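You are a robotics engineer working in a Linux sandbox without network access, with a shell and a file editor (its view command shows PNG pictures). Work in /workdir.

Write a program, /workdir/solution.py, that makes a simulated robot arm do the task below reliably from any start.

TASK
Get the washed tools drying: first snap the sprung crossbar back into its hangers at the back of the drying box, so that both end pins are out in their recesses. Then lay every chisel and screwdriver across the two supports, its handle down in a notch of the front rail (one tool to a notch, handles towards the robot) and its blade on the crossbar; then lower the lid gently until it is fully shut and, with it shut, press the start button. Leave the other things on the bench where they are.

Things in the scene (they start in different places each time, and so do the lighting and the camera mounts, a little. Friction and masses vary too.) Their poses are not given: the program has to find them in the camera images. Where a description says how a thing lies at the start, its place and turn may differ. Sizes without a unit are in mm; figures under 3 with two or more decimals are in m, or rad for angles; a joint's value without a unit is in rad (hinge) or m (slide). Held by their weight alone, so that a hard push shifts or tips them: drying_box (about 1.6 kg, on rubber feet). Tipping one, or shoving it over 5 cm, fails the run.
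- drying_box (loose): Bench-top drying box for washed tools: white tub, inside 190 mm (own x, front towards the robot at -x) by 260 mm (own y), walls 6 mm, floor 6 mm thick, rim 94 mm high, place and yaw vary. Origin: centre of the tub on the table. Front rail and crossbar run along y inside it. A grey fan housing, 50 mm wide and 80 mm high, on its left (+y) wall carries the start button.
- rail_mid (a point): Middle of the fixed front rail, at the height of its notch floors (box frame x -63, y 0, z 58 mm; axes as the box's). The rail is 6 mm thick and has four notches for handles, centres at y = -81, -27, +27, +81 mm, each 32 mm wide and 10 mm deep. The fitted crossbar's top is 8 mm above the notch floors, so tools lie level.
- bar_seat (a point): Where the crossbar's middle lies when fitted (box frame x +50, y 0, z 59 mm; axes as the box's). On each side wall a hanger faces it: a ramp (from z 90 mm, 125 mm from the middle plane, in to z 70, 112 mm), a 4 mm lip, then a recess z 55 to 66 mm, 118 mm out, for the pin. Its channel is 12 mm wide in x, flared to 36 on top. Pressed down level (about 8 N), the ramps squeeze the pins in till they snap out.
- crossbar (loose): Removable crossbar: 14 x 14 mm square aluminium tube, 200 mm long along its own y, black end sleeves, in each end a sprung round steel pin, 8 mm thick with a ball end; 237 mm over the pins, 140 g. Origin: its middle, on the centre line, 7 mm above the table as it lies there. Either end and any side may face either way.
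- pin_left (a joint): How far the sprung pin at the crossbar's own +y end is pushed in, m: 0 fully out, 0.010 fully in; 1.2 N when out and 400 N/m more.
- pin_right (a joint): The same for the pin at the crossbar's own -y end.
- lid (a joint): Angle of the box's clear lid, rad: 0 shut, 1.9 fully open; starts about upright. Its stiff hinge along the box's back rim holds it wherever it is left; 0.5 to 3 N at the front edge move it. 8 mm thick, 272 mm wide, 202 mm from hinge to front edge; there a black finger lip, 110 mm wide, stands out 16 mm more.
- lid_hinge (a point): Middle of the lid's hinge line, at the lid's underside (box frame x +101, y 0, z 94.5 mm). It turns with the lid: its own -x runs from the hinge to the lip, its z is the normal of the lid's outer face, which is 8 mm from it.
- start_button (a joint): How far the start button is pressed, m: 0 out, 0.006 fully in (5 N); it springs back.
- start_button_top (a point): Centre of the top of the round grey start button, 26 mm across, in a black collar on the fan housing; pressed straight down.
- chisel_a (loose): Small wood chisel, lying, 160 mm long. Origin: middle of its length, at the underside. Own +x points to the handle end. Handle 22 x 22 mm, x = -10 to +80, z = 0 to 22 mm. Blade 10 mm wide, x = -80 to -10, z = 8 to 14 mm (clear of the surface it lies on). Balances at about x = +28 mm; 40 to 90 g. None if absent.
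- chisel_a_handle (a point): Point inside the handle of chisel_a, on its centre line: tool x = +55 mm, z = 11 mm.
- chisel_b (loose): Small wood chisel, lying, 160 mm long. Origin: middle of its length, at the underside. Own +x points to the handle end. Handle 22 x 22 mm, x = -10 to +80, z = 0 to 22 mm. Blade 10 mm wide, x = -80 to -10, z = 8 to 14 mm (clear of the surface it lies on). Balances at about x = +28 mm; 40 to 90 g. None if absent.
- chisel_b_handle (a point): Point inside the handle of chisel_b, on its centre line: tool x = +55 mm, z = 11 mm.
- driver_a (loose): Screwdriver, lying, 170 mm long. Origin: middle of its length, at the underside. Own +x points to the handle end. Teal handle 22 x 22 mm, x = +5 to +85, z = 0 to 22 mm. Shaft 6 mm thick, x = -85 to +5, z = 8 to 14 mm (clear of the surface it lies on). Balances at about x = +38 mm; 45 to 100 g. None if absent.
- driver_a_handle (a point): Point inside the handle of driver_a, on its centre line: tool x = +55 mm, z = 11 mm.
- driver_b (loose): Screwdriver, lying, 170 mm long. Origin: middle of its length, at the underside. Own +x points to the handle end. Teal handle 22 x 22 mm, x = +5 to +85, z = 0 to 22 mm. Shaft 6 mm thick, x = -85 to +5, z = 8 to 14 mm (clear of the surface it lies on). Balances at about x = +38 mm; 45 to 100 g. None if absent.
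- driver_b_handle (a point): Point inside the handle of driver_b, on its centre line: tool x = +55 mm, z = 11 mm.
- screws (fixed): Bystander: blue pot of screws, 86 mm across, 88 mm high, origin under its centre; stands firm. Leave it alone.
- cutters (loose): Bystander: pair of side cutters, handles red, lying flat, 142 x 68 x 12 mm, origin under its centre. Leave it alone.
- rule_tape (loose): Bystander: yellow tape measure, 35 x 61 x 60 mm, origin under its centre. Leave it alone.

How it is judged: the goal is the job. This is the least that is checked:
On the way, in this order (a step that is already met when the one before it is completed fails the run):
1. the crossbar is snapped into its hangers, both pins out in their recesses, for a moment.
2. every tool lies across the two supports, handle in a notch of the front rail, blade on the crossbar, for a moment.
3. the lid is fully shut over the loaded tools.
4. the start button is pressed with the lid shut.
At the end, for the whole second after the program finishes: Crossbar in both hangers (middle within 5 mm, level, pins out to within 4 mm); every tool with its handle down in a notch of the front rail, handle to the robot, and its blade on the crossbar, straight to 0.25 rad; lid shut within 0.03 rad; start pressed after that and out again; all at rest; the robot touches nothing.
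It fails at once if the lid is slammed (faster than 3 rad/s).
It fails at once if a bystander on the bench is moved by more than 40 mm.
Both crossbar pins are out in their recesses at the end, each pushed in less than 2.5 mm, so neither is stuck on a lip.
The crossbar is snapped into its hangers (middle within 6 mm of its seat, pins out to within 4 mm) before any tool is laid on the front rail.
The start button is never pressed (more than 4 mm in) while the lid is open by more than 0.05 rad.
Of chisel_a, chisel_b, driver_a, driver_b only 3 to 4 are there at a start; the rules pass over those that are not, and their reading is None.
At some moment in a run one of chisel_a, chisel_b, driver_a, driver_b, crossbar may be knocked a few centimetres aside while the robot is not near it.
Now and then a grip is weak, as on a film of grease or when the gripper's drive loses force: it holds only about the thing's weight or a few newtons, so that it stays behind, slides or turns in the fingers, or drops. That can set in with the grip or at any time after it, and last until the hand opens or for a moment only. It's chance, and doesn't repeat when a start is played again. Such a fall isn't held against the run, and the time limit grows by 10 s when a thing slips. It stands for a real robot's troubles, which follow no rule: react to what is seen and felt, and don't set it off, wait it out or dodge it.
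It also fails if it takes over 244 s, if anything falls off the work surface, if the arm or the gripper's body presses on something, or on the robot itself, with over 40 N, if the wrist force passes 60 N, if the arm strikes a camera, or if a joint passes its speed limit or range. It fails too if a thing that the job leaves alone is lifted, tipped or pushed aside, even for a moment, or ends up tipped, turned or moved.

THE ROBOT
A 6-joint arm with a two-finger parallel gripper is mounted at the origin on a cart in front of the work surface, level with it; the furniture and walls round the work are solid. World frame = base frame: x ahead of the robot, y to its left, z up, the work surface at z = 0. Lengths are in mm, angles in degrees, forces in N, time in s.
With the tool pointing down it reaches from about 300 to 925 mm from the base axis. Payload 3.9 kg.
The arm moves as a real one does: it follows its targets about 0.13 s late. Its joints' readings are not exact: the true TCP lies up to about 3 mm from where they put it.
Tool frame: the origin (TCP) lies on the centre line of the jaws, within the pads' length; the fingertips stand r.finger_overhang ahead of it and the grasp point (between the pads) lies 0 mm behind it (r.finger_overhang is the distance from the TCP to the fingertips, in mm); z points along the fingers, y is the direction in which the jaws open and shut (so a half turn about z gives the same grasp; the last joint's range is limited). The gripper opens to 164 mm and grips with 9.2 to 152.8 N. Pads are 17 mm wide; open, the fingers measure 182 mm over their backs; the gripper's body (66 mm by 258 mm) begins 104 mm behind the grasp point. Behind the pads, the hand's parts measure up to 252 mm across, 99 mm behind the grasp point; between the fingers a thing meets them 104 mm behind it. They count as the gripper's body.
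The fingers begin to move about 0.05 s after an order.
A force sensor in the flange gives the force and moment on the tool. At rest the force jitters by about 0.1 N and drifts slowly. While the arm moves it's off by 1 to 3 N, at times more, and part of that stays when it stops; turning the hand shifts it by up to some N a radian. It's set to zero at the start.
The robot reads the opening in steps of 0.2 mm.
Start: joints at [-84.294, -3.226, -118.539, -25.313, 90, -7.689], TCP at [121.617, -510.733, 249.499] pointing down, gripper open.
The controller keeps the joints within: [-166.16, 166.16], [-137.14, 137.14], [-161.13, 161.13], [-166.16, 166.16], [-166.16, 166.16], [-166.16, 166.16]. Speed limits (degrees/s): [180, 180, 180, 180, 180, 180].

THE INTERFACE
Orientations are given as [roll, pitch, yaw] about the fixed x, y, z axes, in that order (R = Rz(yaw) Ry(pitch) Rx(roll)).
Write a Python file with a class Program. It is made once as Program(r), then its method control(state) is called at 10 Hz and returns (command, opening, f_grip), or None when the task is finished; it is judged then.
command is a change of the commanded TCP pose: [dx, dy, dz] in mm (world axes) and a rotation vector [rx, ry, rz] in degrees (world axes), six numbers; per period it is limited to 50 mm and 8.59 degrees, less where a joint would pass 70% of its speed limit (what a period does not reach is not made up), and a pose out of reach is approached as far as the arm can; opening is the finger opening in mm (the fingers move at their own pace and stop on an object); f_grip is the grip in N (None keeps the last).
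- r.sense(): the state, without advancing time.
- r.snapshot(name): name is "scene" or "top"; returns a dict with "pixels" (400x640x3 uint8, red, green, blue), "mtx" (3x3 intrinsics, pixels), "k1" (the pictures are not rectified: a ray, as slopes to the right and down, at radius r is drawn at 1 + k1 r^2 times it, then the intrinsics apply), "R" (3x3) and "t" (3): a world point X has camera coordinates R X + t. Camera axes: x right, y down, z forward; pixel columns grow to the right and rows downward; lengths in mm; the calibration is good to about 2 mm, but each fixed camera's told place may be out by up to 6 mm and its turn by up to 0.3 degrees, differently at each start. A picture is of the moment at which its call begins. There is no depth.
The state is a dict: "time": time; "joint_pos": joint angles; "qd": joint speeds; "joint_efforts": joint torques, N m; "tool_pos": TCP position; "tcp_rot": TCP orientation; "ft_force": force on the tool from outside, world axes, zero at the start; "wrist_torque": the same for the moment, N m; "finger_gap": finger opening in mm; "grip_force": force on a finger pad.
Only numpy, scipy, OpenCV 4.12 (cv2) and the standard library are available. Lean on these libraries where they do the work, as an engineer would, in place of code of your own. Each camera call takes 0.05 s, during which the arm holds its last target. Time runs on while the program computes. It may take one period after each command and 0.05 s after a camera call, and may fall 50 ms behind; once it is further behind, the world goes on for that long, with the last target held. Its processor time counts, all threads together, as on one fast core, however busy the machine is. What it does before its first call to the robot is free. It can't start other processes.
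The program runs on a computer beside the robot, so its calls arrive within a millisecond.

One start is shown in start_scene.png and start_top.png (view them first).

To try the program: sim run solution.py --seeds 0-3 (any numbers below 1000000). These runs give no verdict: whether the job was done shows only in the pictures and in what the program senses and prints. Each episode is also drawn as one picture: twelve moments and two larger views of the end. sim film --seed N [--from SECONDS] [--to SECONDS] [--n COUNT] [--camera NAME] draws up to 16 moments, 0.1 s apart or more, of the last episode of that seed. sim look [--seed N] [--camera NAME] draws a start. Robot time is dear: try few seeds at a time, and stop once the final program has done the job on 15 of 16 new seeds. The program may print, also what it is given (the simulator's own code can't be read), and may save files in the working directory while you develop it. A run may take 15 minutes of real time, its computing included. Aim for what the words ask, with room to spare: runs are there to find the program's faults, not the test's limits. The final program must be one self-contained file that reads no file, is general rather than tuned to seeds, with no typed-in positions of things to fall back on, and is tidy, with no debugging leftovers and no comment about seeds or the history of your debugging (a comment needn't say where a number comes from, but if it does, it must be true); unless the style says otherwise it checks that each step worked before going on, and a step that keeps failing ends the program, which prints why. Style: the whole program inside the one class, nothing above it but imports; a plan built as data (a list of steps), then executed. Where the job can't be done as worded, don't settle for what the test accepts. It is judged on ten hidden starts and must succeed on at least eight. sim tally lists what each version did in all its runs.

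```bash
cd /workdir; ls -la; sim --help; nproc; python3 --version
```

View /workdir/start_scene.png

View /workdir/start_top.png

```text
total 896
drwxr-xr-x  3 agent agent   4096 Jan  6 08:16 .
drwxr-xr-x 23 root  root    4096 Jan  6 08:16 ..
drwxr-xr-x  2 agent agent   4096 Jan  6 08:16 pics
-rw-r--r--  1 agent agent 499281 Jan  1  1970 start_scene.png
-rw-r--r--  1 agent agent 403982 Jan  1  1970 start_top.png
usage: sim [-h] {run,look,film,tally} ...

positional arguments:
  {run,look,film,tally}

options:
  -h, --help            show this help message and exit
4
Python 3.13.15
```

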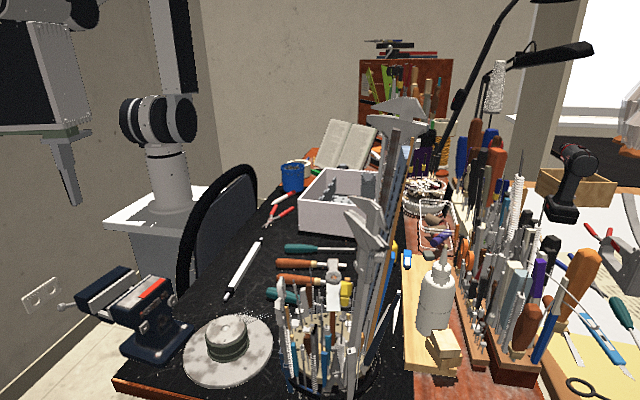

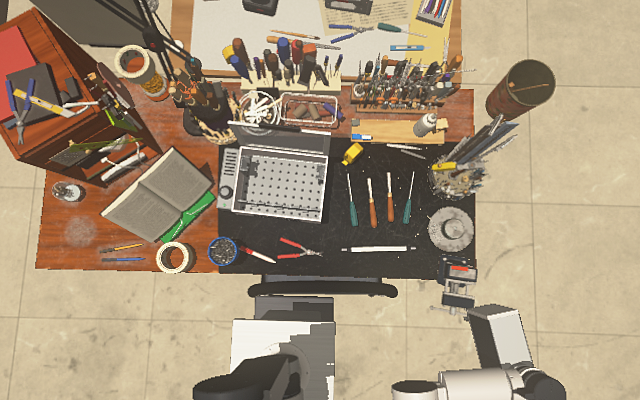

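```bash
cd /workdir; sim run --help; sim look --help; sim film --help; sim tally; ls pics
cat > probe.py <<'E'
import numpy as np, pickle, os
class Program:
    def __init__(s,r):
        s.r=r
        print([a for a in dir(r) if not a.startswith('_')], r.finger_overhang)
        d={n:r.snapshot(n) for n in('top','scene')}
        i=0
        os.makedirs('snaps',exist_ok=True)
        while os.path.exists(f'snaps/s{i}.pkl'): i+=1
        pickle.dump(d,open(f'snaps/s{i}.pkl','wb'))
        for n in d: print(i,n,d[n]['mtx'],d[n]['k1'],d[n]['R'],-np.array(d[n]['R']).T@d[n]['t'])
        print(r.sense())
    def control(s,st): return None
E
sim run probe.py --seeds 0
```

```text
usage: sim run [-h] [--seeds SEEDS] [--film] program

positional arguments:
  program

options:
  -h, --help     show this help message and exit
  --seeds SEEDS
  --film
usage: sim look [-h] [--seed SEED] [--camera CAMERA]

options:
  -h, --help       show this help message and exit
  --seed SEED
  --camera CAMERA
usage: sim film [-h] [--seed SEED] [--from START] [--to STOP] [--n N]
                [--camera CAMERA]

options:
  -h, --help       show this help message and exit
  --seed SEED
  --from START
  --to STOP
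  --n N
  --camera CAMERA
no runs yet
seed 0: ran (1.4 s)
  peaks (forces smoothed over 0.04 s; joint_speed as a share of its limit): {'wrist_N': 0.04, 'joint_speed': 0.0}
  printed:
    ['PlanningError', 'finger_overhang', 'sense', 'snapshot'] 11.0
    0 top [[450.8898898    0.         319.30691514]
     [  0.         450.8898898  198.19916764]
     [  0.           0.           1.        ]] 0.04117081098052124 [[ 0.00264089 -0.99999461  0.00195199]
     [-0.99112787 -0.00287686 -0.13288063]
     [ 0.13288553 -0.00158375 -0.99113013]] [ 340.64009734  -74.79136459 1429.0622139 ]
    0 scene [[322.25178878   0.         316.01047754]
     [  0.         322.25178878 197.10373772]
     [  0.           0.           1.        ]] -0.03929476974870807 [[ 0.9708984   0.23802349 -0.02647868]
     [ 0.07190552 -0.39517844 -0.91578578]
     [-0.22844233  0.88723098 -0.40079332]] [ 687.14253467 -858.78209988  431.44493988]
    {'time': 0.1, 'joint_pos': array([ -84.29336748,   -3.20854061, -118.57670281,  -25.29076315,
             89.99811297,   -7.68763618]), 'qd': array([ 0.11458301,  0.07004305,  0.0048752 ,  0.03313397, -0.04927636,
            0.07288717]), 'joint_efforts': array([ 3.26224217e-02, -2.68028892e+01,  2.95120442e+01, -7.73831522e+00,
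           -7.42492495e-02,  2.12946189e-02]), 'tool_pos': array([ 121.56649712, -510.32077881,  248.89991964]), 'tcp_rot': array([-1.79991516e+02,  7.69558311e-02, -7.66057243e+01]), 'ft_force': array([-0.01237734, -0.19210879,  0.08772552]), 'wrist_torque': array([-0.00500318,  0.00621457,  0.00144836]), 'grip_force': 0.0, 'finger_gap': 164.052}
1 run
```

```bash
cd /workdir; sim run probe.py --seeds 1-11 | grep -E "seed|\]\] \[" ; ls snaps pics; sim look --seed 1; sim tally
```

```text
seed 1: ran (1.4 s)
     [ 0.10914476 -0.00629731 -0.99400592]] [ 340.41632759  -85.48195914 1424.57846146]
     [-2.00225894e-01  8.87982639e-01 -4.14000512e-01]] [ 703.31363773 -840.39726225  434.11408347]
seed 2: ran (1.4 s)
     [ 0.12933452  0.00277788 -0.99159713]] [ 326.68825024  -93.00652473 1453.44743308]
     [-0.21347166  0.88197156 -0.42018569]] [ 682.47757836 -859.08206959  440.03710475]
seed 3: ran (1.4 s)
     [ 0.11632547  0.00245891 -0.9932081 ]] [ 341.93856056  -93.43264616 1448.36433798]
     [-0.21941032  0.88657465 -0.4072401 ]] [ 692.03055983 -847.40593696  444.30110964]
seed 4: ran (1.4 s)
     [ 0.13465853 -0.0086346  -0.99085444]] [ 342.60640133  -87.27523342 1421.17620075]
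     [-0.21510206  0.86957666 -0.44448571]] [ 698.51871542 -836.59628998  455.76902182]
seed 5: ran (1.4 s)
     [ 0.14024697 -0.00399475 -0.99010849]] [ 317.02552455  -87.09070478 1451.1844017 ]
     [-0.19715816  0.89821479 -0.39285984]] [ 694.04528746 -831.12232161  432.71191554]
seed 6: ran (1.4 s)
     [ 0.12618057  0.00457135 -0.99199676]] [ 324.80558166 -105.81435858 1452.08254292]
     [-0.22010975  0.88026895 -0.42033116]] [ 704.86880908 -830.90943244  456.79420807]
seed 7: ran (1.4 s)
     [ 0.11624051 -0.02635403 -0.9928714 ]] [ 341.73629881  -76.55634114 1421.29963538]
     [-0.18678099  0.90248939 -0.38810536]] [ 673.21214941 -852.11370294  428.39864026]
seed 8: ran (1.4 s)
     [ 0.14391345 -0.01413446 -0.98948933]] [ 315.89718245  -80.63739454 1443.04054863]
     [-0.17050524  0.88966924 -0.42357598]] [ 672.2707383  -839.32055819  451.59945216]
seed 9: ran (1.4 s)
     [ 0.14350486  0.01302735 -0.98956386]] [ 314.62689403  -91.88066138 1448.43051652]
     [-2.39672380e-01  8.85158508e-01 -3.98812695e-01]] [ 683.67989167 -826.6060211   432.01830412]
seed 10: ran (1.4 s)
     [ 0.12622375 -0.01360201 -0.99190854]] [ 329.63732076  -90.81388    1454.94375257]
     [-0.18146889  0.8914232  -0.41525139]] [ 673.97813632 -837.62709754  430.32377911]
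seed 11: ran (1.4 s)
     [ 1.49746477e-01  9.18417734e-04 -9.88724000e-01]] [ 317.94351579  -88.5685615  1422.5093543 ]
     [-0.20331957  0.88255558 -0.42397736]] [ 674.44587158 -835.04364606  452.36354924]
pics:

snaps:
s0.pkl
s1.pkl
s10.pkl
s11.pkl
s2.pkl
s3.pkl
s4.pkl
s5.pkl
s6.pkl
s7.pkl
s8.pkl
s9.pkl
picture: /workdir/pics/look_1.png
version 1, probe.py: 12 runs, on seeds 0-11; peak wrist force 0 N, highest fall 0 mm, largest shift of a thing to be left alone 0 mm
The program as it stands hasn't run.
```

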